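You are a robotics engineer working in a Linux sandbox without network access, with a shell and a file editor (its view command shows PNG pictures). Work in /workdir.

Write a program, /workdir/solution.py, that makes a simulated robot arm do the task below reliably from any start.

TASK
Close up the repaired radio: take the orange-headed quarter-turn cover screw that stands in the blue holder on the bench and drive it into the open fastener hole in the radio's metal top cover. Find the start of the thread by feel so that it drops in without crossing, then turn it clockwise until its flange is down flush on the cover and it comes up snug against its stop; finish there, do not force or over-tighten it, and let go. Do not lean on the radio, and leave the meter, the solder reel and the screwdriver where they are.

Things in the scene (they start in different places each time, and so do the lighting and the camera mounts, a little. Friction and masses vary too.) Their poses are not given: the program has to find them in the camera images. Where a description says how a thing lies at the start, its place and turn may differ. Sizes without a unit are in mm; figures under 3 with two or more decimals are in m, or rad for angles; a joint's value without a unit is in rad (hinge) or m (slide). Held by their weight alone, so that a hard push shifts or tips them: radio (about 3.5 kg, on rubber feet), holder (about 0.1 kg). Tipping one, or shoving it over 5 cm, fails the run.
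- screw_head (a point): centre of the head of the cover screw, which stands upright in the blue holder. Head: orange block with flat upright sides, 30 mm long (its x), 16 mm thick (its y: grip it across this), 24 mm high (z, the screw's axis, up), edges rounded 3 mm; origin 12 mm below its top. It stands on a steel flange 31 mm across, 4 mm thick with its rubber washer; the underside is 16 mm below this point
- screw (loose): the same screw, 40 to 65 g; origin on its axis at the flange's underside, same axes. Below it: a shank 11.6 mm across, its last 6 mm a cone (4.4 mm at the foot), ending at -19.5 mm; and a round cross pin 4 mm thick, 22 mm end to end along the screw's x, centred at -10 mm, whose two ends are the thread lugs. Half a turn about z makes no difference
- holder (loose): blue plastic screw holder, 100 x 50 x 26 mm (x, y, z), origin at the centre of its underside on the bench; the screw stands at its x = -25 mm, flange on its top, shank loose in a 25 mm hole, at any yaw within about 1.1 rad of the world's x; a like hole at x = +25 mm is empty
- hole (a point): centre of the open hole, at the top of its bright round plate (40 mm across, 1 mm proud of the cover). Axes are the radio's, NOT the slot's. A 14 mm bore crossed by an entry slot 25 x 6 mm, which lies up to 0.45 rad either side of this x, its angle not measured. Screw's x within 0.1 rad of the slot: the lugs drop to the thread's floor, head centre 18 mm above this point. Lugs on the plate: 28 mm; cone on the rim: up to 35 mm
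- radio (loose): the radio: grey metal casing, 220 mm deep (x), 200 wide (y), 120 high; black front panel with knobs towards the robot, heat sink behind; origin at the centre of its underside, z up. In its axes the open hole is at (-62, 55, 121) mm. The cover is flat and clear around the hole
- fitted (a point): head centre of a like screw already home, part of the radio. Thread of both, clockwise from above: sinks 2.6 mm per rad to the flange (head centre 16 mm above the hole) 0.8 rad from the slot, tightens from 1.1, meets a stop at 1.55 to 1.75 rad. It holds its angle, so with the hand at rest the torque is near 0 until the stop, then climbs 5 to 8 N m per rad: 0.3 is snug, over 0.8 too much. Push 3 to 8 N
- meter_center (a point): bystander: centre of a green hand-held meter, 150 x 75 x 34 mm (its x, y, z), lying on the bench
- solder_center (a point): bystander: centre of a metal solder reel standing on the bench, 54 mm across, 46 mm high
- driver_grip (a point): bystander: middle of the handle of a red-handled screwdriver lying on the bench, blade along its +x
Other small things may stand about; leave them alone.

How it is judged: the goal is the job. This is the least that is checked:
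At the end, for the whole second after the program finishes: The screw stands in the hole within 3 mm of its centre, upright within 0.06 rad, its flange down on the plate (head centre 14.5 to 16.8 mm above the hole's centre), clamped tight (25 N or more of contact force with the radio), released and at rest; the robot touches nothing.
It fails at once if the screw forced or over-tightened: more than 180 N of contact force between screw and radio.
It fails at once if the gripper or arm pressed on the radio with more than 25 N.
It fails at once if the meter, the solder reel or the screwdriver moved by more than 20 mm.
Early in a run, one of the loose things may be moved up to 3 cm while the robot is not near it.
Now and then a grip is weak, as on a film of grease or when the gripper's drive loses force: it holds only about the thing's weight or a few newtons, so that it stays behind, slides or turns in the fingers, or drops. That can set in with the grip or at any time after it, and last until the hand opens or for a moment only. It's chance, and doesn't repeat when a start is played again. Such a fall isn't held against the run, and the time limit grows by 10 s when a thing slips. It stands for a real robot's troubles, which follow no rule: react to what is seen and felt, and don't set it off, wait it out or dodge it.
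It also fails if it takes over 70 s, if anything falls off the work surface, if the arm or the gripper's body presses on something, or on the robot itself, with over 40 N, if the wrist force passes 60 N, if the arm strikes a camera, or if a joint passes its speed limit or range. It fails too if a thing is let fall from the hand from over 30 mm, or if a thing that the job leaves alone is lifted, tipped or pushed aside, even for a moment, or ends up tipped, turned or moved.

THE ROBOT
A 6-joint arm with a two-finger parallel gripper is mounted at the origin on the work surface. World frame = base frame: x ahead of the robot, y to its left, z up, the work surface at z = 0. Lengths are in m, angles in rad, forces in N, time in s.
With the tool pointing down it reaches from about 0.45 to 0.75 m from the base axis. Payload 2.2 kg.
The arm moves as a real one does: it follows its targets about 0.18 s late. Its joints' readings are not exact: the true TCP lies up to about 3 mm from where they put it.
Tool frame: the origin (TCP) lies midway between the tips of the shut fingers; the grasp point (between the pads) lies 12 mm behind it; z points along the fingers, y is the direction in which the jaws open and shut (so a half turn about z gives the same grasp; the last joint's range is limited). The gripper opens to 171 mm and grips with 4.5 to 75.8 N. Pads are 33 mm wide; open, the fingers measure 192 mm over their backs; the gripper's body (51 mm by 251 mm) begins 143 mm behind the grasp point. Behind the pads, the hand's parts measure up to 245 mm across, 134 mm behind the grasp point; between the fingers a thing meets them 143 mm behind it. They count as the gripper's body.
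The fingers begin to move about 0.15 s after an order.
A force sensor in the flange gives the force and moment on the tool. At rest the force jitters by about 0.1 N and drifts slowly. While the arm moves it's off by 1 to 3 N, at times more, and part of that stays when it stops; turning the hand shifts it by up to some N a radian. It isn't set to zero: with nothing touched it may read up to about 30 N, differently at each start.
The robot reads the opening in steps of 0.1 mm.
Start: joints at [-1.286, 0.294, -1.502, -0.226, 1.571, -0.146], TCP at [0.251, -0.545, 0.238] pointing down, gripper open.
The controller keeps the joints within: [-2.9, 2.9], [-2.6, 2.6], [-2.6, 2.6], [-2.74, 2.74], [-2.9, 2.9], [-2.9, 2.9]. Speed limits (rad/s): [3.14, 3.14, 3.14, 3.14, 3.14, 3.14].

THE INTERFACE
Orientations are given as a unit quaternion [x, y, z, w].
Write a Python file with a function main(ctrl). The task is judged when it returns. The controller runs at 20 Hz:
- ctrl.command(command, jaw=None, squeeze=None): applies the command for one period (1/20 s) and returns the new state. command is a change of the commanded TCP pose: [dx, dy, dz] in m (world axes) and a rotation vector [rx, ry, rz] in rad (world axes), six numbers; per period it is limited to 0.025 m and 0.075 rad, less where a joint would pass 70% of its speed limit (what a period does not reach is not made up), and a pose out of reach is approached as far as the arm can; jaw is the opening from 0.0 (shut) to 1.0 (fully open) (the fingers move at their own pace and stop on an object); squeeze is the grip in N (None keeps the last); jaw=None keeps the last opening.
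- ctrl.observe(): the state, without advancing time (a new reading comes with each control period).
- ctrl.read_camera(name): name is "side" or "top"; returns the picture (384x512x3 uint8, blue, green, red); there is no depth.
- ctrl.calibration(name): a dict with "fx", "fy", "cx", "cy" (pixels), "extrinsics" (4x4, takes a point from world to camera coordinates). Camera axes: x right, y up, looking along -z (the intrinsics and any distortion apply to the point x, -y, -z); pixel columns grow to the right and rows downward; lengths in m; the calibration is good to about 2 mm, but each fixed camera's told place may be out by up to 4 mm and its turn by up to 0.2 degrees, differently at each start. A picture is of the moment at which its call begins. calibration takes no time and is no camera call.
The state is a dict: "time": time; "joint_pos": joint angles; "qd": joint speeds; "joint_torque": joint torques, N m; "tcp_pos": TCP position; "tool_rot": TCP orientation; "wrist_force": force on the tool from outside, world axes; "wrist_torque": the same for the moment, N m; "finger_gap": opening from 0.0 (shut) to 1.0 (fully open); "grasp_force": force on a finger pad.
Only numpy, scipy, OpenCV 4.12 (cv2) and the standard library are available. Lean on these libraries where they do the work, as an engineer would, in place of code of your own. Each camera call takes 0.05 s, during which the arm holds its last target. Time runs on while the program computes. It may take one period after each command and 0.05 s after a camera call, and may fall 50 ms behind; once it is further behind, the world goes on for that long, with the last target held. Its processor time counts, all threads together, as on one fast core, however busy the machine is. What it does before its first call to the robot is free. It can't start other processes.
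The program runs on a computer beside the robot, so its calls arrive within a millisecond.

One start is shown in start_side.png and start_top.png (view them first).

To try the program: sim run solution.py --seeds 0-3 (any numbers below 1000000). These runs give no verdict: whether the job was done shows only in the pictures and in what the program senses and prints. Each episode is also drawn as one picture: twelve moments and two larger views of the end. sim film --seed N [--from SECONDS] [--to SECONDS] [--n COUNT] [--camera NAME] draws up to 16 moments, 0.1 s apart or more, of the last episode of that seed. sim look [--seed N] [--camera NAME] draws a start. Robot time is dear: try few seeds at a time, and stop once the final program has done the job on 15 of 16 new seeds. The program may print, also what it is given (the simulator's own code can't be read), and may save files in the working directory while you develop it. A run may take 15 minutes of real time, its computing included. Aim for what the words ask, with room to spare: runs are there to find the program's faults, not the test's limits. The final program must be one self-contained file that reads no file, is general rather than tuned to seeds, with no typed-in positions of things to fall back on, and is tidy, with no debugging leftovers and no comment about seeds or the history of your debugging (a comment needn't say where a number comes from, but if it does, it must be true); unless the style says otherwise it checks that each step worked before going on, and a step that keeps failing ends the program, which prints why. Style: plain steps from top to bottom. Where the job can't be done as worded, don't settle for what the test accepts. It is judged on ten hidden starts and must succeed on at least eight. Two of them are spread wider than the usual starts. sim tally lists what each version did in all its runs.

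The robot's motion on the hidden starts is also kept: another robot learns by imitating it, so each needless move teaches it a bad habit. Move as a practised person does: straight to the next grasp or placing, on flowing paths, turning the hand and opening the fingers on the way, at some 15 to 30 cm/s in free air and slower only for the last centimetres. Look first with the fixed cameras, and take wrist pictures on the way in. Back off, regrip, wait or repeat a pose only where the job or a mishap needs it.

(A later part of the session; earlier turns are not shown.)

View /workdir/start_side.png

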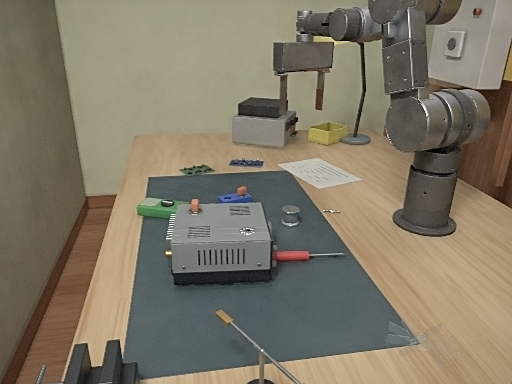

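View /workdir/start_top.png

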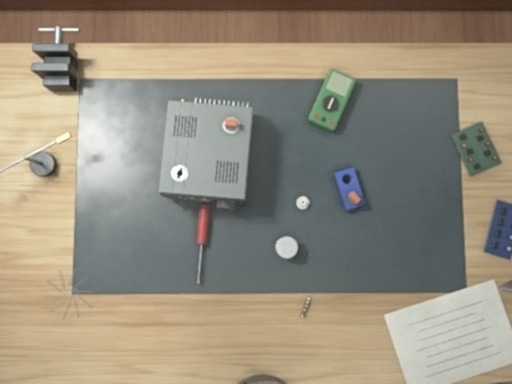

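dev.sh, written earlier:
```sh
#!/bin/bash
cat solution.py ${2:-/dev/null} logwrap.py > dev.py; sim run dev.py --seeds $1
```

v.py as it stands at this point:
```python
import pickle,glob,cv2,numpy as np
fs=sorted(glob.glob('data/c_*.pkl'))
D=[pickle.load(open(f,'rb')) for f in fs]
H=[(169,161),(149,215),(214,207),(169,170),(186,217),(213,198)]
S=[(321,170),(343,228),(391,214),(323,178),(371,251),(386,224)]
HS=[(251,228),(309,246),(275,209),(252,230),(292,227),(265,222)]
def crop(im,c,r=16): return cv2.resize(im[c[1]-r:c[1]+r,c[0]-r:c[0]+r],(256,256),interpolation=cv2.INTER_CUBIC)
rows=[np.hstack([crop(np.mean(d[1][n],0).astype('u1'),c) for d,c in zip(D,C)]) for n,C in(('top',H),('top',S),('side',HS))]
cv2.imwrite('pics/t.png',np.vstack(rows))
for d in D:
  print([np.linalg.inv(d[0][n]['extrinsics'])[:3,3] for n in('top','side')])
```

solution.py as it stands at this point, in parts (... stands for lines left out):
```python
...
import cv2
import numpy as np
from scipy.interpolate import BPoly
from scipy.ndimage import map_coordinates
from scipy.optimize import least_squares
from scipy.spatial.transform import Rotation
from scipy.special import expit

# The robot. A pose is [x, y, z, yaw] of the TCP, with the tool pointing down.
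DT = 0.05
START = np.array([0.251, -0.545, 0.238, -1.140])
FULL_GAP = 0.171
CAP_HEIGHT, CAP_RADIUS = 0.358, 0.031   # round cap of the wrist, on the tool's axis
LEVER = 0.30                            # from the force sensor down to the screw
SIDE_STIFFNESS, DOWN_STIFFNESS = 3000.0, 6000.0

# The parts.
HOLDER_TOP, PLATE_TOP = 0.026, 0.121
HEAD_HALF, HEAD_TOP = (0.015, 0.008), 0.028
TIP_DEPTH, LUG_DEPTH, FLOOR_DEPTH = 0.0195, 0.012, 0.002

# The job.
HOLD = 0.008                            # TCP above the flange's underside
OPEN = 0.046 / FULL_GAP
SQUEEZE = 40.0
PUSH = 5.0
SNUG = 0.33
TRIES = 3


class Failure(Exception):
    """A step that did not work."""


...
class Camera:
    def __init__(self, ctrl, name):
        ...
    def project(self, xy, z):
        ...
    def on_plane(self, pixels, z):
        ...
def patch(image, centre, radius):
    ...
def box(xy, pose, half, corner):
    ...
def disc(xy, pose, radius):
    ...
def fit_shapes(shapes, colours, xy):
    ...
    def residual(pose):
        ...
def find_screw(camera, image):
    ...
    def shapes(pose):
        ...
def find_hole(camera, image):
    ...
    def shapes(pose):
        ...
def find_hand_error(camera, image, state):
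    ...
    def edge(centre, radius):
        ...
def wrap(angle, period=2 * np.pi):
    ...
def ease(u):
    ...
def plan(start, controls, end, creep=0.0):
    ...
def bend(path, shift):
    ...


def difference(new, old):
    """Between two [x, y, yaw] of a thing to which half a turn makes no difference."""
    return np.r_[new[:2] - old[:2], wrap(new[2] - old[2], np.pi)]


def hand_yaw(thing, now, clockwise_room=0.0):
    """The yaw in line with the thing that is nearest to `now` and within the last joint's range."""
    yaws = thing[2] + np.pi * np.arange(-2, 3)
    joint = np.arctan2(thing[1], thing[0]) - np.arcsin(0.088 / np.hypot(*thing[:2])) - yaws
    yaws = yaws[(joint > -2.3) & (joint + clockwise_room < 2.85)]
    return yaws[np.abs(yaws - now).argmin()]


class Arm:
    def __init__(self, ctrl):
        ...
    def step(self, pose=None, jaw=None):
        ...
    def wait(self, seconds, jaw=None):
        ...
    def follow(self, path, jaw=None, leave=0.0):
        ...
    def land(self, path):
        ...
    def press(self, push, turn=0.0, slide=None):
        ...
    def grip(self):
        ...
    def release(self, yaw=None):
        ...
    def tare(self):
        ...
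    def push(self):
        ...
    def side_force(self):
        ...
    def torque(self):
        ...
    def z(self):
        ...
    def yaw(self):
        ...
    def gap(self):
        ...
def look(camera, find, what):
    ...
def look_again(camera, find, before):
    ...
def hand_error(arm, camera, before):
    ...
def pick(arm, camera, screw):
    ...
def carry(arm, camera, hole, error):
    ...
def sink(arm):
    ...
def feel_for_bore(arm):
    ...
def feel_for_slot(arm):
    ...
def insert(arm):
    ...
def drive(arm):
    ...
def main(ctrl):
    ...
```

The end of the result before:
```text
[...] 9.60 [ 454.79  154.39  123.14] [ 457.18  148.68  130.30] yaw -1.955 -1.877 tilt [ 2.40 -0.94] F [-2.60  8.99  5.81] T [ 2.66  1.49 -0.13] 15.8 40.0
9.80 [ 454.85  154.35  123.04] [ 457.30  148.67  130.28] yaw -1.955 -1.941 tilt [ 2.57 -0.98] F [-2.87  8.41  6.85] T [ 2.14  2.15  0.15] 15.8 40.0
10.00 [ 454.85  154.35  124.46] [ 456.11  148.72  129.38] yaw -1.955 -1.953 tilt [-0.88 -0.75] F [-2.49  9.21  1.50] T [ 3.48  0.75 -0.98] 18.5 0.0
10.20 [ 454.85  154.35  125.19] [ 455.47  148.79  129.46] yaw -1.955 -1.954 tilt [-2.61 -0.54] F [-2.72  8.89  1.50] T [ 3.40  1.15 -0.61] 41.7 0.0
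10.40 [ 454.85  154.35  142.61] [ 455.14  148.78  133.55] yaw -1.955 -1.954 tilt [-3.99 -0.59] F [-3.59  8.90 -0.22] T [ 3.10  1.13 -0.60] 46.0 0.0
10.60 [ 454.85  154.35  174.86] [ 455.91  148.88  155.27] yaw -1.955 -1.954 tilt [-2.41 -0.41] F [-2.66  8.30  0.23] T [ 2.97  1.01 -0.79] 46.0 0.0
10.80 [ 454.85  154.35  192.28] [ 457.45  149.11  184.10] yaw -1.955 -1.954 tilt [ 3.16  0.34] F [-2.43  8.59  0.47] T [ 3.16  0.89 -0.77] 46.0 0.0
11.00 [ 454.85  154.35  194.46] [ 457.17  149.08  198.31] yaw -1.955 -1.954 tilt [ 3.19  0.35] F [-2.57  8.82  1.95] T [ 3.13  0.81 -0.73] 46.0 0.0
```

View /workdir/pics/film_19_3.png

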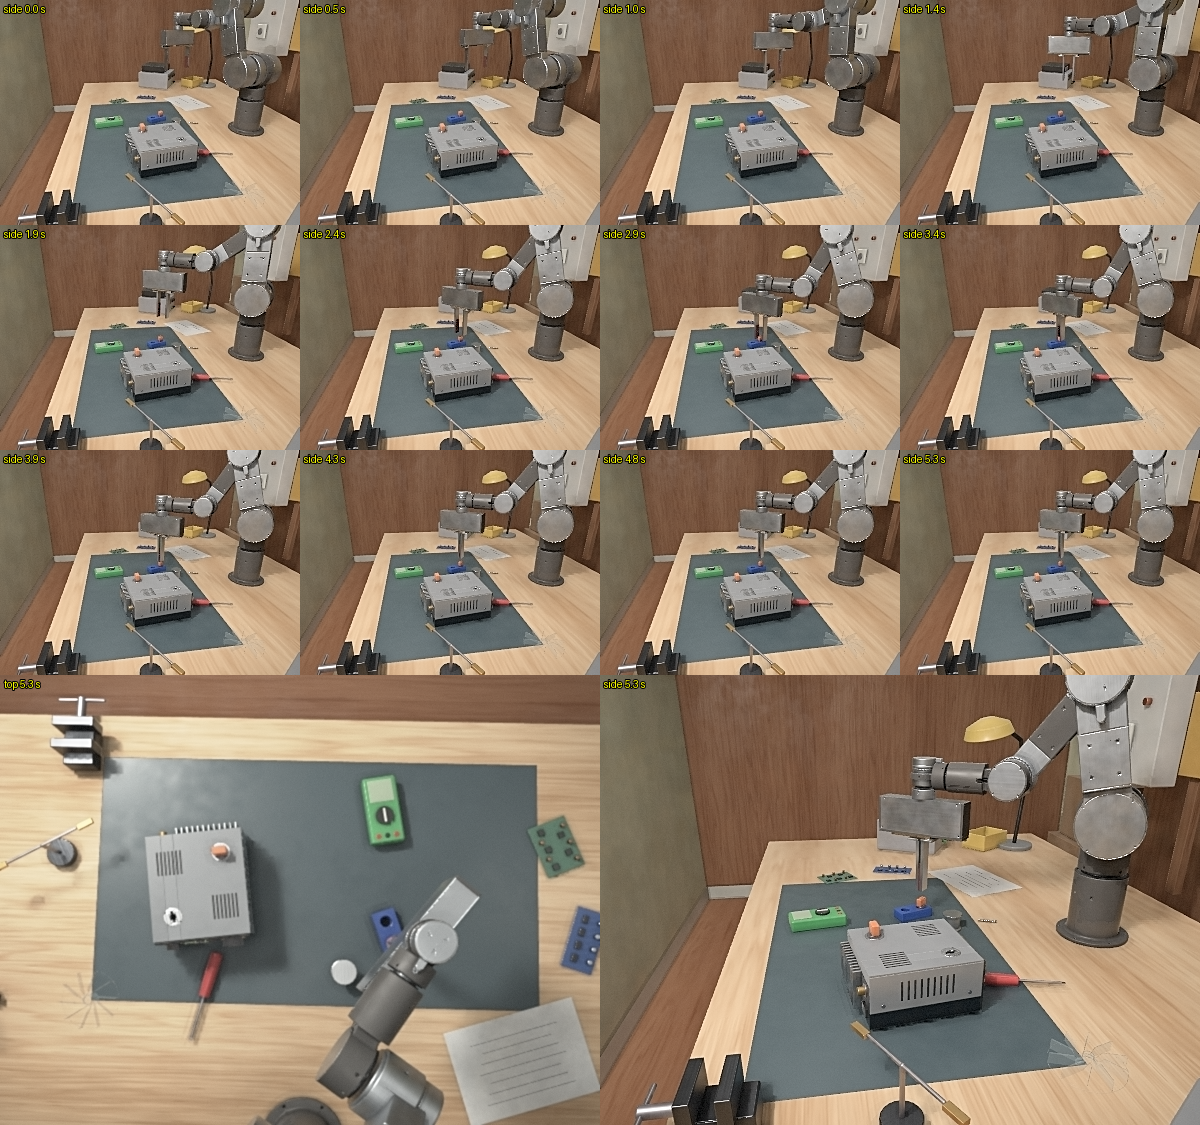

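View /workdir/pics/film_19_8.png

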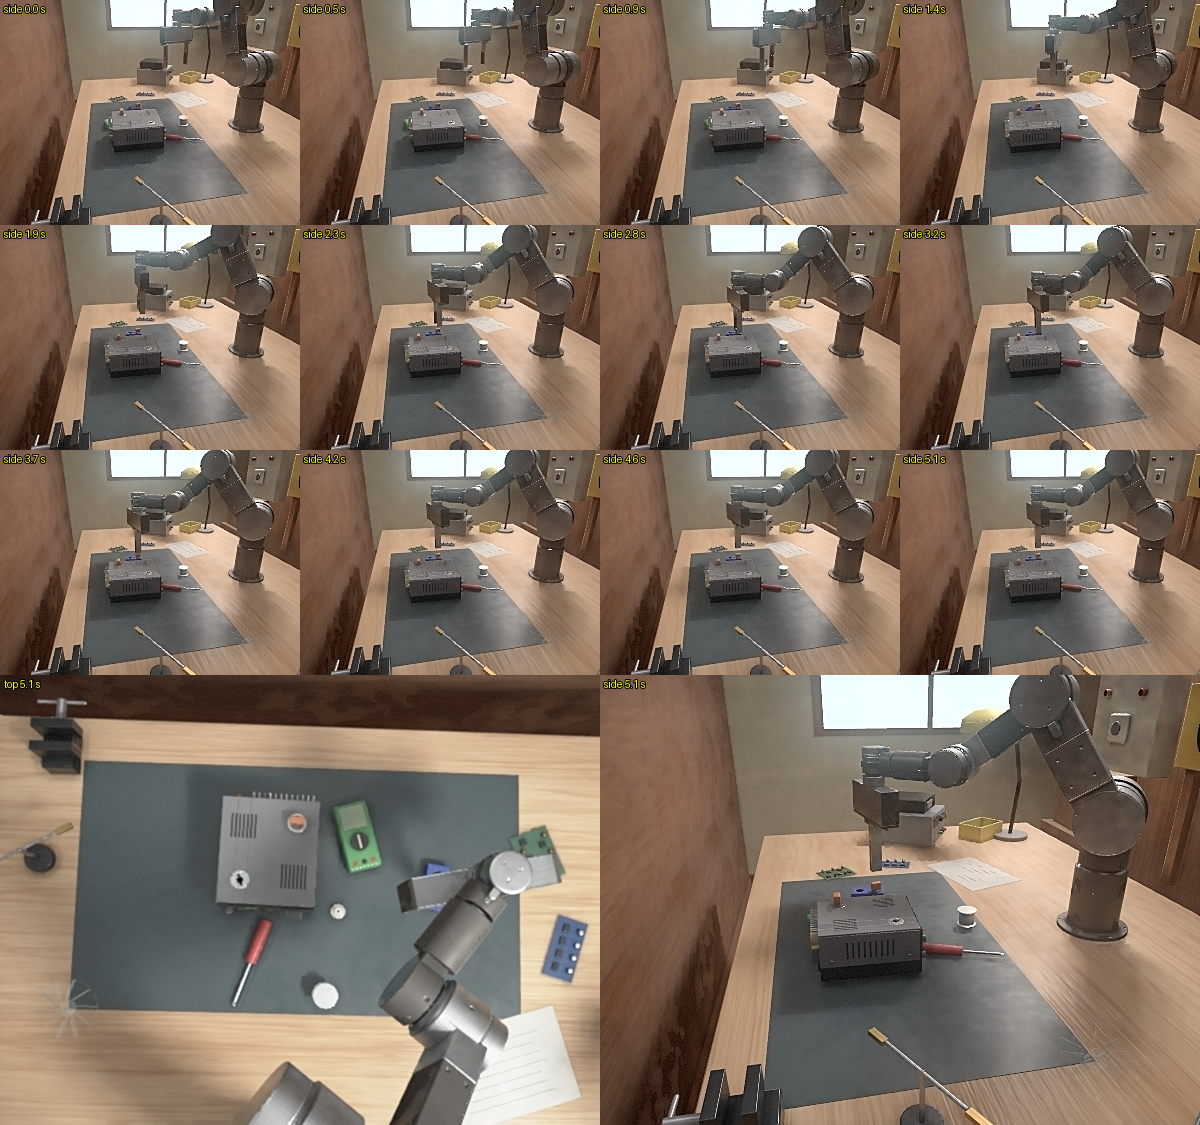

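```bash
cd /workdir; cat > tq.py <<'E'
import pickle,sys,cv2,numpy as np,glob
from scipy.spatial.transform import Rotation as R
def load(f):
    L=pickle.load(open(f,'rb')); S=[r[3] for r in L['rows']]
    g=lambda k:np.array([s[k] for s in S])
    m=R.from_quat(g('tool_rot')).as_matrix(); yaw=np.unwrap(np.arctan2(m[:,1,0],m[:,0,0]))
    return L,g,yaw
if __name__=='__main__':
  tiles=[]
  for f in sys.argv[1:]:
    L,g,yaw=load(f); p=g('tcp_pos'); T=g('wrist_torque'); F=g('wrist_force')
    k=np.where((p[:,1]>0)&(p[:,2]<.134))[0]
    if not len(k): continue
    k=np.arange(k[0],len(yaw)); a=yaw[k[0]]-yaw[k]
    im=np.full((380,500,3),255,'u1')
    for v in np.arange(-.6,.81,.2): cv2.line(im,(0,int(210-v*250)),(500,int(210-v*250)),(220,)*3)
    for v in np.arange(0,2.01,.25): cv2.line(im,(int(v*240),0),(int(v*240),380),(220,)*3)
    for y,c in (((T[k,2]-T[k[0],2]),(0,0,0)),((F[k,2]-F[k[0]-25,2])/20,(0,0,255)),((T[k,1]-T[k[0]-25,1])/6,(0,160,0))):
        P=np.c_[a*240,210-y*250].astype(int); cv2.polylines(im,[P],False,c)
        if c==(0,0,0):
            for q in P: cv2.circle(im,tuple(q),2,c,-1)
    cv2.putText(im,f[-15:],(5,15),0,.5,0); tiles.append(im)
  while len(tiles)%3: tiles.append(tiles[0]*0)
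  cv2.imwrite('pics/t.png',np.vstack([np.hstack(tiles[i:i+3]) for i in range(0,len(tiles),3)]))
E
python3 tq.py logs/22*.pkl
cat > truth.py <<'E'
import sys; from tq import *; import solution as S
np.set_printoptions(precision=1,suppress=True,linewidth=200,sign=' ',floatmode='fixed')
class C:
    def __init__(s,L): s.L=L
    def calibration(s,n): return s.L['cal'][n]
for f in sys.argv[1:]:
    L,g,yaw=load(f); p=g('tcp_pos'); T=g('wrist_torque'); cam=S.Camera(C(L),'top')
    k=np.where((p[:,1]>0)&(p[:,2]<.134)&(g('finger_gap')<.1))[0]
    if len(k)<20: continue
    pics=[x for x in L['pics'] if x[0]=='top']
    hole=[S.find_hole(cam,im) for n,s,im in pics if s['time']>2.5 and s['tcp_pos'][1]<.1][-1]
    k=k[:-3]
    A=np.zeros((len(k),2,4)); A[:,0,0]=A[:,1,1]=1; c,s=np.cos(yaw[k]),np.sin(yaw[k]); A[:,0,2]=-c;A[:,1,2]=-s;A[:,0,3]=s;A[:,1,3]=-c
    x=np.linalg.lstsq(A.reshape(-1,4),p[k,:2].ravel(),rcond=None)[0]
    errs=[S.find_hand_error(cam,im,s) for n,s,im in pics if abs(s['tcp_pos'][2]-.17)<.03 and s['tcp_pos'][1]>.05 or s['tcp_pos'][2]<.11]
    print(f,'true err',(hole[:2]-x[:2])*1e3,'inhand',x[2:]*1e3,'caps',*[e*1e3 if e is not None else None for e in errs],'hole',hole*1e3)
E
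python3 truth.py logs/22*.pkl
```

View /workdir/pics/t.png

```text
Traceback (most recent call last):
  File "/workdir/truth.py", line 16, in <module>
    print(f,'true err',(hole[:2]-x[:2])*1e3,'inhand',x[2:]*1e3,'caps',*[e*1e3 if e is not None else None for e in errs],'hole',hole*1e3)
                        ~~~~^^^^
TypeError: 'NoneType' object is not subscriptable
```

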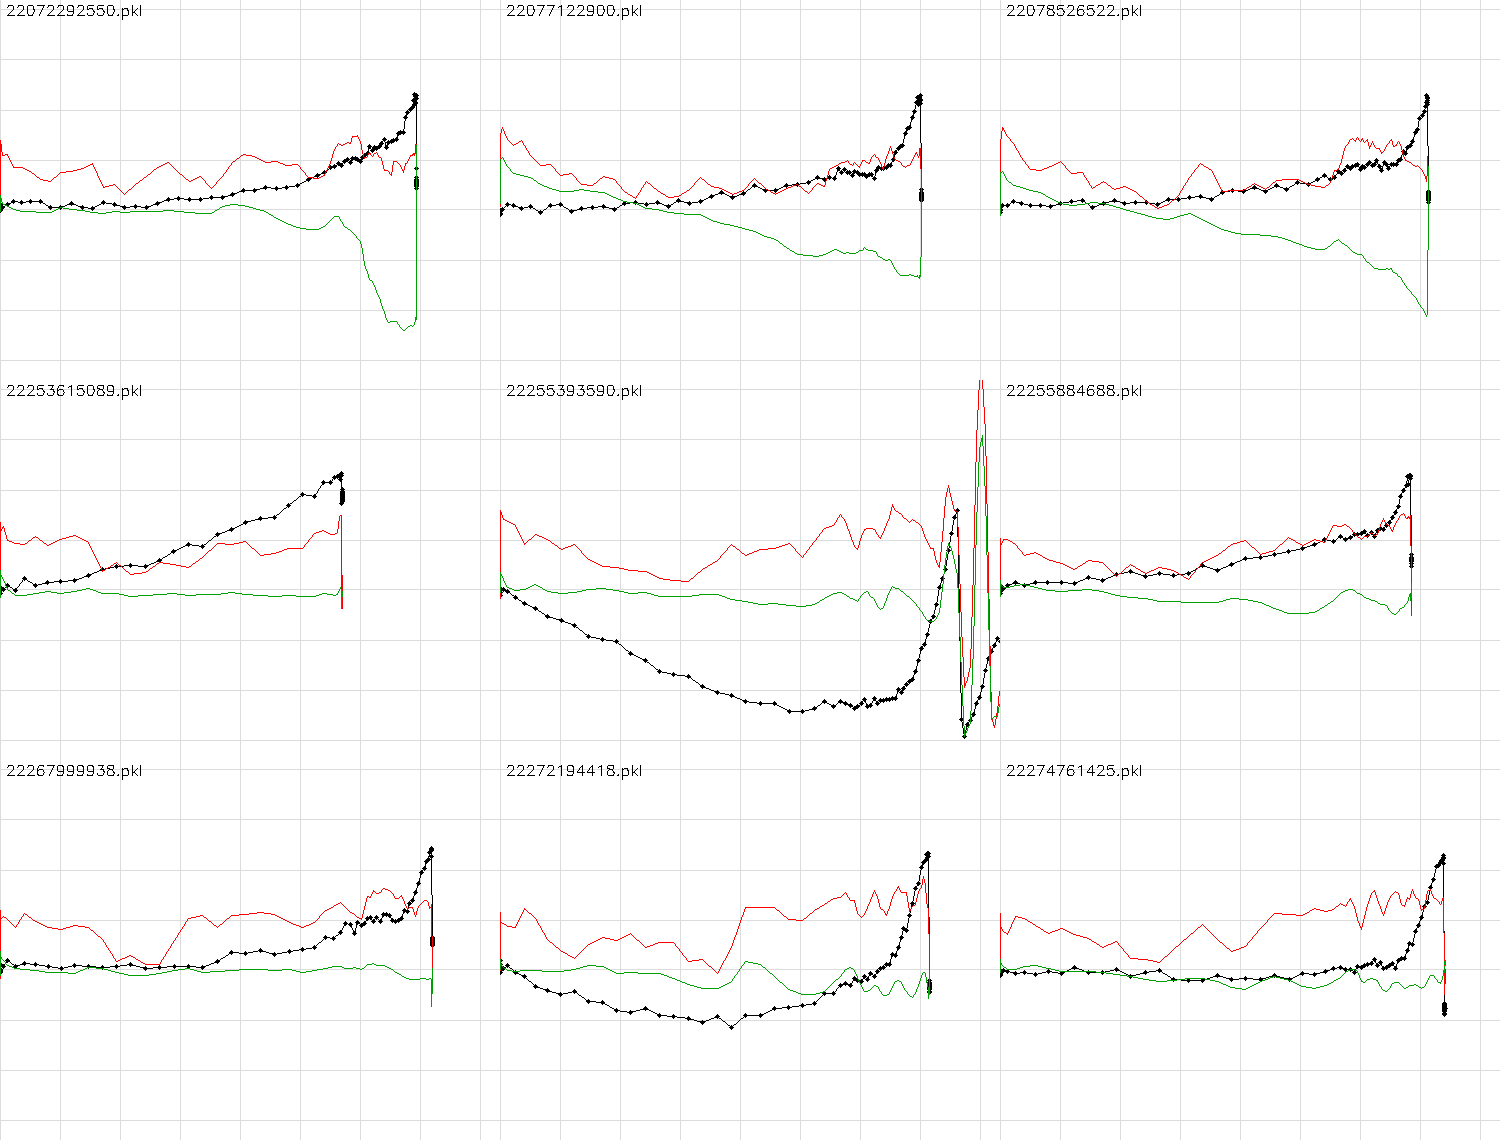

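```bash
cd /workdir; sed -i "s/if s\['time'\]>2.5 and s\['tcp_pos'\]\[1\]<.1\]\[-1\]/if s['time']>2.5 and s['tcp_pos'][1]<.09]; print([h is None for h in hole],end=''); hole=[h for h in hole if h is not None][-1]/" truth.py; python3 truth.py logs/22*.pkl; python3 - <<'E'
import pickle,cv2,numpy as np,glob
o=[]
for f in sorted(glob.glob('/workdir/logs/222*')):
    L=pickle.load(open(f,'rb'))
    if len(L['pics'])>5: o+= [cv2.resize(L['pics'][i][2],(384,288),interpolation=cv2.INTER_AREA) for i in(2,4)]
cv2.imwrite('/workdir/pics/t.png',np.vstack([np.hstack(o[i:i+4]) for i in(0,4,8)]))
E
```

View /workdir/pics/t.png

```text
[False, True]logs/22072292550.pkl true err [-2.3  4.3] inhand [ 1.0 -0.4] caps [-2.9  5.6] [-1.9  3.3] [-1.7  3.4] hole [ 524.9  105.6  129.1]
[False]logs/22077122900.pkl true err [ 4.7 -0.3] inhand [ 2.7  0.3] caps [ 3.6 -1.4] [ 5.6 -0.1] [ 5.2 -0.1] hole [ 592.7  187.9   29.7]
[False, False]logs/22078526522.pkl true err [ 6.3 -0.4] inhand [ 1.3  0.1] caps [ 4.8 -2.7] [ 6.5 -0.7] [ 5.9  0.2] hole [ 624.4  223.1 -269.5]
[False]logs/22253615089.pkl true err [-2.2 -3.5] inhand [ 0.5  0.3] caps [-1.9 -1.2] [-1.5 -0.9] hole [ 454.9  144.7 -527.8]
[False]logs/22255393590.pkl true err [-0.3  0.1] inhand [ 1.0  0.0] caps [ 0.8 -0.3] hole [ 444.5  183.8 -147.2]
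[False, True]logs/22255884688.pkl true err [-2.9 -2.8] inhand [ 1.4  0.4] caps [-1.3 -2.3] [-1.2 -2.3] hole [ 538.7  113.5 -323.3]
[False]logs/22267999938.pkl true err [-0.9 -4.0] inhand [ 0.3 -0.1] caps [ 0.1 -4.1] [-0.4 -2.5] hole [ 547.2  217.9 -321.3]
[False]logs/22272194418.pkl true err [ 0.7 -2.6] inhand [ 1.8 -0.1] caps [ 2.2 -3.6] [ 2.4 -3.0] hole [ 524.3  179.3 -138.2]
[False]logs/22274761425.pkl true err [ 4.8  0.5] inhand [ 1.5 -0.1] caps [ 6.0 -0.3] [ 6.3  0.4] hole [ 578.9  146.9 -241.6]
```

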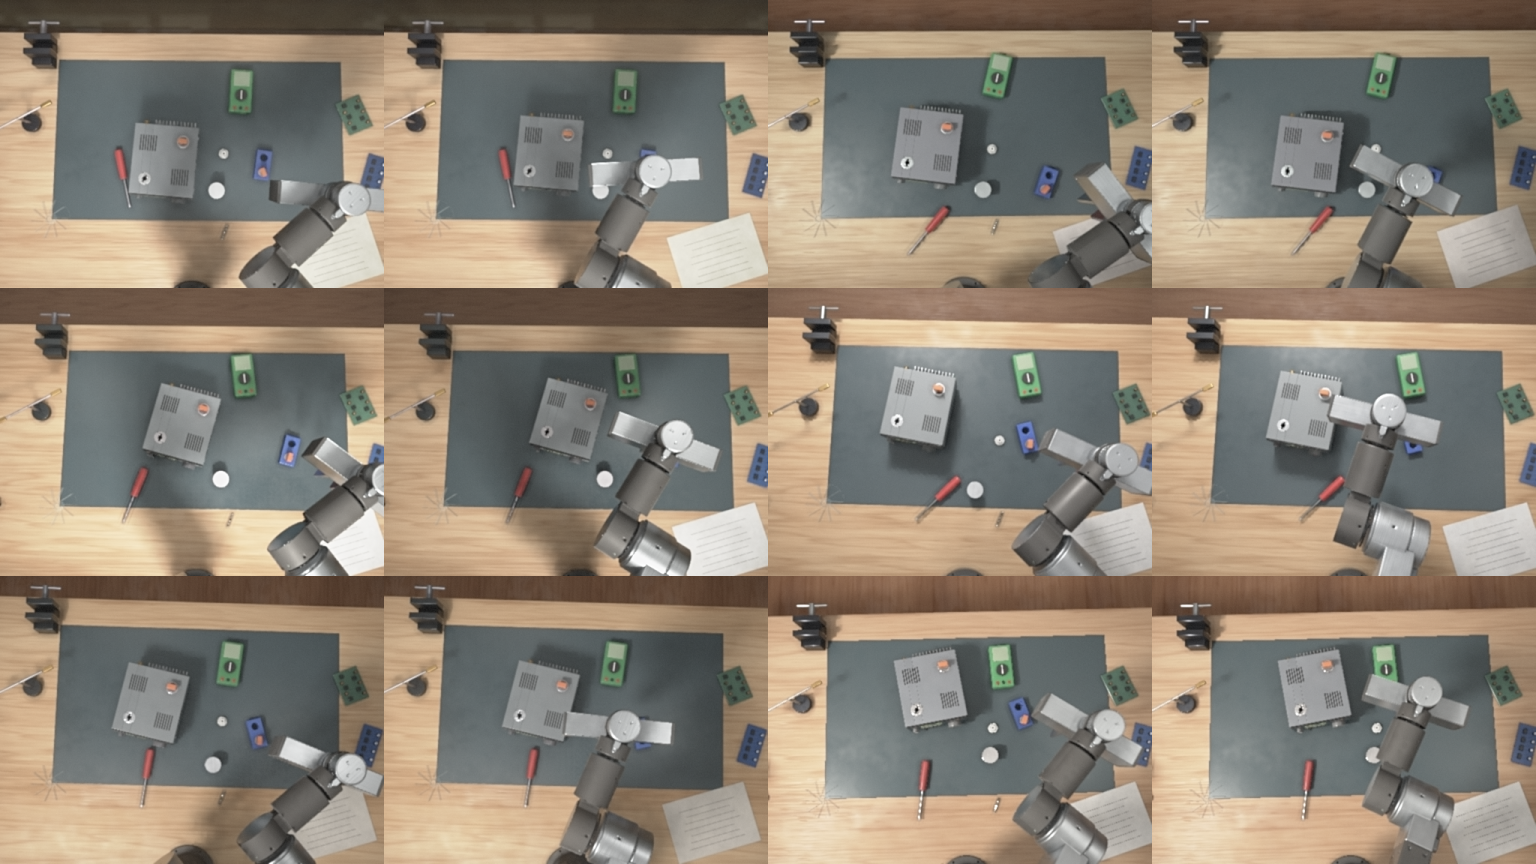

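```bash
cd /workdir; cat > moved.py <<'E'
import sys; from tq import *; import solution as S
np.set_printoptions(precision=0,suppress=True,linewidth=200)
class C:
    def __init__(s,L): s.L=L
    def calibration(s,n): return s.L['cal'][n]
for f in sys.argv[1:]:
    L,g,yaw=load(f); cam=S.Camera(C(L),'top'); pics=[x for x in L['pics'] if x[0]=='top']
    print(f[-15:],end=' ')
    for fn in (S.find_screw,S.find_hole):
        r=[(s['time'],fn(cam,im)) for n,s,im in pics]; r=[x for x in r if x[1] is not None]
        print(fn.__name__,r[0][1]*1e3,*['%.1f:%.0f'%(t,np.linalg.norm(x[:2]-r[0][1][:2])*1e3) for t,x in r[1:]],end=' | ')
    print()
E
python3 moved.py logs/2*.pkl
```

```text
21749490047.pkl find_screw [ 477. -325.  -45.] | find_hole [502. 116. 152.] 2.9:25 4.5:25 5.9:25 7.5:25 | 
22070589126.pkl find_screw [ 435. -193.  685.] 1.1:0 1.5:0 2.0:0 2.5:1 | find_hole [456. 282. 312.] 1.1:0 1.5:0 2.0:23 2.5:23 3.6:23 | 
22072292550.pkl find_screw [ 477. -325.  -45.] 0.7:0 1.0:0 1.4:0 | find_hole [502. 116. 152.] 0.7:0 1.0:0 1.4:0 1.9:0 2.9:25 | 
22077122900.pkl find_screw [ 575. -163. -539.] 1.2:0 1.6:0 2.0:0 2.5:2 | find_hole [589. 205.   0.] 1.2:0 1.6:0 2.0:0 2.5:0 3.5:17 | 
22078526522.pkl find_screw [ 605. -161. -887.] 1.3:1 1.7:0 2.1:0 2.6:0 | find_hole [ 610.  213. -292.] 1.3:18 1.7:18 2.1:18 2.6:18 3.5:18 | 
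22251613391.pkl find_screw [ 435. -193.  685.] 0.1:0 1.6:0 2.0:0 | find_hole [456. 282. 312.] 0.1:0 1.6:0 2.0:23 3.9:23 | 
22253615089.pkl find_screw [ 455. -236.  427.] 0.1:0 1.6:1 | find_hole [ 431.  148. -487.] 0.1:0 1.6:0 2.0:0 4.4:24 | 
22255393590.pkl find_screw [ 379. -275. -759.] 0.1:0 1.3:0 1.8:3 | find_hole [ 471.  172. -209.] 0.1:0 1.3:0 1.8:0 4.3:29 | 
22255884688.pkl find_screw [ 466. -306. -324.] 0.1:0 1.4:0 | find_hole [ 521.  122. -361.] 0.1:0 1.4:0 1.8:0 4.3:20 | 
22267999938.pkl find_screw [ 509. -205. -100.] 0.1:0 1.7:0 | find_hole [ 561.  225. -338.] 0.1:0 1.7:0 2.2:0 4.7:16 | 
22268706217.pkl find_screw [ 553. -321.  173.] 0.1:0 1.6:1 | find_hole [557. 102. 312.] 0.1:0 1.6:17 2.0:17 3.7:17 | 
22272194418.pkl find_screw [ 456. -229.   48.] 0.1:0 1.6:0 | find_hole [ 518.  200. -146.] 0.1:0 1.6:0 2.0:0 4.6:21 | 
22274761425.pkl find_screw [ 548. -208. -353.] 0.1:0 1.8:0 | find_hole [ 561.  139. -233.] 0.1:0 1.8:19 2.3:19 4.5:19 |
```

```bash
cd /workdir; python3 - <<'E'
s=open('solution.py').read()
s=s.replace('0.358, 0.031','0.360, 0.031').replace('SNUG = 0.33\n','RISE = 0.19                             # N m more than 0.12 rad earlier: something is in the way\n')
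s=s.replace('HOLD = 0.008  ','HOLD = 0.008  ')
a=s.index('def hand_yaw'); 
body='''def hand_yaw(thing, near, clockwise_room=0.0):
    """The yaw in line with the thing that is nearest to `near` and within the last joint's range."""
    yaws = thing[2] + np.pi * np.arange(-2, 3)
    joint = np.arctan2(thing[1], thing[0]) - np.arcsin(WRIST_OFFSET / np.hypot(*thing[:2])) - yaws
    yaws = yaws[(joint > -2.5) & (joint + clockwise_room < LAST_JOINT_LIMIT)]
    return yaws[np.abs(yaws - near).argmin()]


class Arm:
    def __init__(self, ctrl):
        self.ctrl = ctrl
        self.state = ctrl.observe()
        self.target = START.copy()
        self.lagged = START.copy()      # the target, as late as the arm follows it
        self.wrenches, self.poses = [], []
        self.zero = np.zeros(6)
        self.loaded = False             # whether the screw should be in the fingers

    def step(self, pose=None, jaw=None):
        change = np.zeros(4) if pose is None else pose - self.target
        change[:3] *= min(1, 0.02 / (np.linalg.norm(change[:3]) + 1e-12))
        change[3] = np.clip(change[3], -0.07, 0.07)
        self.state = self.ctrl.command([*change[:3], 0, 0, change[3]], jaw=jaw, squeeze=SQUEEZE)
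        self.lagged += 0.3 * (self.target - self.lagged)
        self.target = self.target + change
        x = Rotation.from_quat(self.state["tool_rot"]).apply([1, 0, 0])
        yaw = self.target[3] + wrap(np.arctan2(x[1], x[0]) - self.target[3])
        self.poses.append(np.r_[self.state["tcp_pos"], yaw])
        self.wrenches.append(np.r_[self.state["wrist_force"], self.state["wrist_torque"]])
        if self.loaded and self.gap < 0.012:
            self.loaded = False
            raise Failure("the screw slipped out of the fingers")

    def wait(self, seconds, jaw=None):
        for _ in range(round(seconds / DT)):
            self.step(jaw=jaw)

    def follow(self, path, jaw=None, leave=0.0, until=lambda: False):
        """Follow the path until told or until `leave` metres of it remain, and return the rest."""
        for i, pose in enumerate(path):
            if until() or np.linalg.norm(path[-1, :3] - pose[:3]) < leave:
                return path[i:]
            self.step(pose, jaw)
        return path[:0]

    def land(self, path):
        """Follow the path down. If something is in the way, stop there and return False."""
        self.tare()
        blocked = len(self.follow(path, until=lambda: self.push > 7)) > 0
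        if blocked:
            self.step(np.r_[self.target[:2], self.z + 0.002, self.target[3]])
        return not blocked

    def press(self, push, turn=0.0, slide=None, give=1.0):
        """One period of pushing down with `push` N; sideways the hand slides or else gives way."""
        pose = self.target + [0, 0, -0.012 * DT, turn]
        if self.push > 0.4 * push or give < 1:
            pose[2] = max(pose[2], self.lagged[2] + give * (self.push - push) / DOWN_STIFFNESS)
        if slide is None:
            load = self.side_force * max(0, 1 - 0.3 / (np.linalg.norm(self.side_force) + 1e-9))
            slide = give * 0.25 * load / SIDE_STIFFNESS
        pose[:2] += slide
        self.step(pose)

    def grip(self):
        """Shut the fingers on the screw's head."""
        self.wait(0.25, jaw=0)
        for _ in range(16):
            before = self.gap
            self.step()
            if before - self.gap < 0.0002 and self.gap < 0.035:
                break
        if abs(self.gap - 2 * HEAD_HALF[1]) > 0.002:
            raise Failure("the fingers did not shut on the screw's head")
        self.loaded = True

    def release(self):
        """Stop pushing and open the fingers."""
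        self.loaded = False
        self.step(np.r_[self.target[:2], self.z, self.target[3]], OPEN)
        self.wait(0.3)

    def regrip(self, z, yaw):
        """Take a fresh grip on a screw that stands by itself."""
        self.release()
        self.land(plan(self.target, [], np.r_[self.target[:2], z, yaw]))
        self.wait(0.15)
        self.tare()
        self.grip()

    def tare(self):
        self.zero = np.mean(self.wrenches[-3:], axis=0)

    def resistance(self, since):
        """How much the torque against a clockwise turn has grown over the last 0.12 rad.

        The sensor's zero wanders too much with the hand's angle for the level itself to tell.
        """
        yaws = np.array(self.poses[since:])[:, 3]
        first = since + max(np.flatnonzero(np.abs(yaws - self.yaw) > 0.12), default=0)
        return np.mean(self.wrenches[-2:], axis=0)[5] - np.mean(self.wrenches[first - 1:first + 2], axis=0)[5]

    @property
    def push(self):
        return self.wrenches[-1][2] - self.zero[2]

    @property
    def side_force(self):
        """From the moments, whose zero shifts far less than the forces' when the hand turns."""
        moment = (self.wrenches[-1] - self.zero)[3:]
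        return np.array([-moment[1], moment[0]]) / LEVER

    @property
    def z(self):
        return self.poses[-1][2]

    @property
    def yaw(self):
        return self.poses[-1][3]

    @property
    def gap(self):
        return self.state["finger_gap"] * FULL_GAP

    @property
    def weak(self):
        return self.state["grasp_force"] < 0.5 * SQUEEZE or self.gap > 2 * HEAD_HALF[1] + 0.0015


# ---------------------------------------------------------------- the steps

def look(camera, find, what):
    for _ in range(TRIES):
        found = find(camera, camera.read())
        if found is not None:
            return found
    raise Failure(f"the {what} is not to be seen")


def look_again(camera, find, before):
    """A fresh look at a thing that may have been moved a little; the old one if it is hidden."""
    found = find(camera, camera.read())
    return found if found is not None and np.linalg.norm(found[:2] - before[:2]) < 0.06 else before


def hand_error(arm, camera, before):
    error = find_hand_error(camera, camera.read(), arm.state)
    return before if error is None else error


def sink(arm, floor):
    """Press lightly until the screw rests with the TCP below `floor`, or goes no deeper."""
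    for count in range(160):
        arm.press(PUSH)
        stalled = count > 8 and np.linalg.norm((arm.poses[-1] - arm.poses[-9])[:3]) < 0.0004
        if arm.push > 3 and (arm.z < floor or stalled):
            return
        if arm.z < floor - 0.009:
            break
    raise Failure("the screw finds nothing to rest on")


def pick(arm, camera, screw, hole):
    """Go to the screw and grip its head. Returns how far off the camera sees the hand there."""
    yaw = hand_yaw(screw, (arm.target[3] + hand_yaw(hole, arm.target[3], FULL_TURN)) / 2)
    grasp = np.array([*screw[:2], HOLDER_TOP + HOLD, yaw])
    path = plan(arm.target, [[*screw[:2], 0.20], [*screw[:2], 0.13]], grasp, creep=0.012)
    path = arm.follow(path, OPEN, leave=0.18)
    path = bend(path, difference(look_again(camera, find_screw, screw), screw))
    path = arm.follow(path, OPEN, leave=0.05)
    error = hand_error(arm, camera, np.zeros(2))
    if not arm.land(bend(path, [*-error, 0])):
        raise Failure("the fingers met something on the way down to the screw")
    arm.grip()
    return error


def lift(arm, above):
    """Start on the way to `above` and return the rest of it.

    If the grip goes weak while still over the holder, set the screw back and grip it anew.
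    """
    grasp = arm.target.copy()
    controls = [[*grasp[:2], 0.19], [*grasp[:2], 0.25], [*above[:2], 0.22], [*above[:2], 0.21]]
    for _ in range(TRIES):
        path = plan(arm.target, controls, above, creep=0.012)
        path = arm.follow(path, until=lambda: arm.weak or np.linalg.norm(arm.target[:2] - grasp[:2]) > 0.015)
        if not arm.weak:
            return path
        print("The grip went weak: gripping anew in the holder.")
        if arm.target[2] > grasp[2] + 0.015:
            arm.land(plan(arm.target, [[*grasp[:2], arm.target[2] - 0.01]], grasp, creep=0.02))
            if arm.z > grasp[2] + 0.015:
                sink(arm, grasp[2] + 0.002)
        arm.regrip(grasp[2], grasp[3])
    raise Failure("the grip stays weak")


def carry(arm, camera, hole, error):
    """Bring the screw's tip to just above the hole, with the lugs in line with the slot."""
    yaw = hand_yaw(hole, arm.target[3], FULL_TURN)
    path = lift(arm, np.array([*(hole[:2] - error), PLATE_TOP + TIP_DEPTH + HOLD + 0.003, yaw]))
    path = arm.follow(path, leave=0.24)
    path = bend(path, difference(look_again(camera, find_hole, hole), hole))
    path = arm.follow(path, leave=0.025)
    arm.land(bend(path, [*(error - hand_error(arm, camera, error)), 0]))
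    arm.wait(0.25)
    arm.tare()


def feel_for_bore(arm):
    """Slide the tip over the plate in a widening spiral until the bore catches it."""
    level, angle, before = arm.z, 0.0, np.zeros(2)
    while angle < 6 * np.pi:
        radius = 0.004 + 0.0006 * angle
        angle += 0.001 / radius
        place = radius * ease(angle / 2) * np.array([np.cos(angle), np.sin(angle)])
        arm.press(3.0, slide=place - before)
        before = place
        if arm.z < level - 0.002 or np.linalg.norm(arm.side_force) > 6:
            return
    raise Failure("the tip does not find the bore")


def feel_for_slot(arm):
    """Turn the lugs to and fro on the plate until they drop into the slot or meet its wall."""
    level, middle, since = arm.z, arm.target[3], len(arm.poses) - 1
    for swing in (0.3, -0.3, 0.8, -0.8):
        while abs(middle + swing - arm.target[3]) > 0.02:
            arm.press(PUSH, turn=np.sign(swing) * 0.4 * DT)
            if arm.z < level - 0.001 or abs(arm.resistance(since)) > 0.15:
                arm.follow(plan(arm.target, [], np.r_[arm.target[:3], arm.yaw - np.sign(swing) * 0.03]))
                return
    raise Failure("the lugs do not find the slot")


def insert(arm):
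    """Let the cone centre the screw and the lugs drop to the thread's floor."""
    on_floor, on_lugs = PLATE_TOP + HOLD + FLOOR_DEPTH, PLATE_TOP + HOLD + LUG_DEPTH
    sink(arm, on_floor + 0.002)
    print('sink', arm.state['time'], arm.poses[-1])
    if arm.z > on_lugs + 0.003:
        feel_for_bore(arm)
        sink(arm, on_floor + 0.002)
        print('bore', arm.state['time'], arm.poses[-1])
    if arm.z > on_floor + 0.003:
        feel_for_slot(arm)
        sink(arm, on_floor + 0.002)
        print('slot', arm.state['time'], arm.poses[-1])
    if arm.z > on_floor + 0.003:
        print("The screw is in the slot but has slid in the fingers: gripping anew.")
        arm.regrip(on_floor, arm.target[3])


def drive(arm):
    """Turn clockwise: briskly up to the earliest place of the stop, then slowly until snug."""
    slot, since, speed, regrips = arm.yaw, len(arm.poses) - 1, 0.0, 0
    while True:
        turned = slot - arm.target[3]
        speed = min(speed + 0.3, np.clip(6 * (1.5 - turned), 0.25, 1.2))
        firm_yaw = arm.yaw
        arm.press(PUSH, turn=-speed * DT, give=1.0 if turned < 1.2 else 0.4)
        at_limit = arm.state["joint_pos"][5] > LAST_JOINT_LIMIT - 0.06
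        if arm.weak or at_limit:
            regrips += 1
            if regrips > TRIES:
                raise Failure("the grip stays weak")
            print("Gripping anew to go on turning.")
            slot += np.pi * at_limit
            arm.regrip(PLATE_TOP + HOLD + 0.001, firm_yaw + np.pi * at_limit)
            since, speed = len(arm.poses) - 1, 0.0
        elif arm.resistance(since) > RISE:
            break
        elif turned > 2.3:
            raise Failure("the screw meets no stop")
    arm.wait(0.25)
    print('stop', arm.state['time'], slot - arm.yaw, arm.resistance(since), arm.z, arm.side_force, arm.gap)


def main(ctrl):
    np.set_printoptions(precision=4, suppress=True)
    arm, camera = Arm(ctrl), Camera(ctrl, "top")
    try:
        screw = look(camera, find_screw, "screw")
        hole = look(camera, find_hole, "open hole")
        error = pick(arm, camera, screw, hole)
        hole = look_again(camera, find_hole, hole)
        carry(arm, camera, hole, error)
        insert(arm)
        drive(arm)
        t0 = np.mean(arm.wrenches[-2:], axis=0)[5]
        arm.release()
        print('snug', t0 - np.mean(arm.wrenches[-2:], axis=0)[5])
        arm.follow(plan(arm.target, [], arm.target + [0, 0, 0.07, 0]))
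        arm.wait(0.2)
    except Failure as why:
        print("Stopped:", why)
    camera.read()
'''
s=s[:a]+body
s=s.replace('LEVER = 0.30 ','WRIST_OFFSET, LAST_JOINT_LIMIT = 0.088, 2.9\nLEVER = 0.30 ').replace('TRIES = 3','FULL_TURN = 2.1                         # room to leave in the last joint for driving the screw\nTRIES = 3')
open('solution.py','w').write(s)
E
./dev.sh 5,6,11-16 | grep -v drawn
```

```text
seed 5: ran (13.86 s, 0.06 s of it while the program computed)
  peaks (forces smoothed over 0.04 s; joint_speed as a share of its limit): {'wrist_N': 5.81, 'joint_speed': 0.38}
  printed:
    sink 8.1583 [ 0.4441  0.1847  0.1324 -0.1426]
    stop 11.2083 1.8065782772333767 0.28285947862278393 0.13039337681323546 [ 1.6781 -0.4733] 0.01576627581379069
    snug 0.43408364432036817
    LOG /workdir/logs/22531904773.pkl
seed 6: ran (13.6 s, 0.05 s of it while the program computed)
  peaks (forces smoothed over 0.04 s; joint_speed as a share of its limit): {'wrist_N': 7.36, 'joint_speed': 0.38}
  printed:
    sink 8.2 [ 0.4569  0.1479  0.1322 -0.5253]
    stop 10.95 1.731437473256571 0.2703110238854983 0.1302554943974217 [ 0.6285 -0.6194] 0.01576627581379069
    snug 0.4261933467708522
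    LOG /workdir/logs/22532641021.pkl
seed 11: ran (18.51 s, 0.06 s of it while the program computed)
  peaks (forces smoothed over 0.04 s; joint_speed as a share of its limit): {'wrist_N': 6.8, 'joint_speed': 0.38}
  printed:
    sink 8.4583 [ 0.4341  0.1826  0.1348 -0.1974]
    slot 9.8083 [ 0.4338  0.1818  0.1348 -0.036 ]
    The screw is in the slot but has slid in the fingers: gripping anew.
    Gripping anew to go on turning.
    stop 15.8583 1.9325835128276299 0.2718617162301651 0.1283419327603388 [1.6208 0.0582] 0.01576627581379069
    snug 0.4344363118480624
    LOG /workdir/logs/22545300096.pkl
seed 12: ran (14.87 s, 0.07 s of it while the program computed)
  peaks (forces smoothed over 0.04 s; joint_speed as a share of its limit): {'wrist_N': 7.01, 'joint_speed': 0.38}
  printed:
    sink 9.5167 [0.5644 0.2625 0.1322 2.6159]
    stop 12.2167 1.7194611118684566 0.31764866648099166 0.13036014924434353 [ 2.0104 -0.7912] 0.01576627581379069
    snug 0.40733460767409463
    LOG /workdir/logs/22533754346.pkl
seed 13: ran (13.91 s, 0.06 s of it while the program computed)
  peaks (forces smoothed over 0.04 s; joint_speed as a share of its limit): {'wrist_N': 6.34, 'joint_speed': 0.38}
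  printed:
    sink 8.4583 [ 0.5535  0.2469  0.1327 -0.5224]
    stop 11.2583 1.7451408609006251 0.315193474522201 0.130677773289279 [1.1343 1.0426] 0.01576627581379069
    snug 0.393883570611916
    LOG /workdir/logs/22547683183.pkl
seed 14: ran (13.41 s, 0.06 s of it while the program computed)
  peaks (forces smoothed over 0.04 s; joint_speed as a share of its limit): {'wrist_N': 7.87, 'joint_speed': 0.38}
  printed:
    sink 7.8583 [0.4651 0.0296 0.1321 0.3754]
    stop 10.7583 1.769933062834085 0.2804156069827436 0.1301327284430281 [0.875 0.788] 0.01576627581379069
    snug 0.4046711273318449
    LOG /workdir/logs/22548037555.pkl
seed 15: ran (14.27 s, 0.07 s of it while the program computed)
  peaks (forces smoothed over 0.04 s; joint_speed as a share of its limit): {'wrist_N': 7.51, 'joint_speed': 0.38}
  printed:
    sink 8.7667 [ 0.5026  0.3114  0.1326 -0.2125]
    stop 11.6167 1.756691585748789 0.2860807135765423 0.13062643817122183 [-0.2032  0.3755] 0.01576627581379069
    snug 0.44376908518131314
    LOG /workdir/logs/22551354493.pkl
seed 16: ran (14.16 s, 0.06 s of it while the program computed)
  peaks (forces smoothed over 0.04 s; joint_speed as a share of its limit): {'wrist_N': 8.04, 'joint_speed': 0.38}
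  printed:
    sink 8.5583 [ 0.4958  0.2002  0.1322 -0.3846]
    stop 11.5083 1.7830612488181314 0.27585121281974373 0.13029508624479616 [5.4602 1.3117] 0.01576627581379069
    snug 0.44673613619124863
    LOG /workdir/logs/22561472204.pkl
8 run
```

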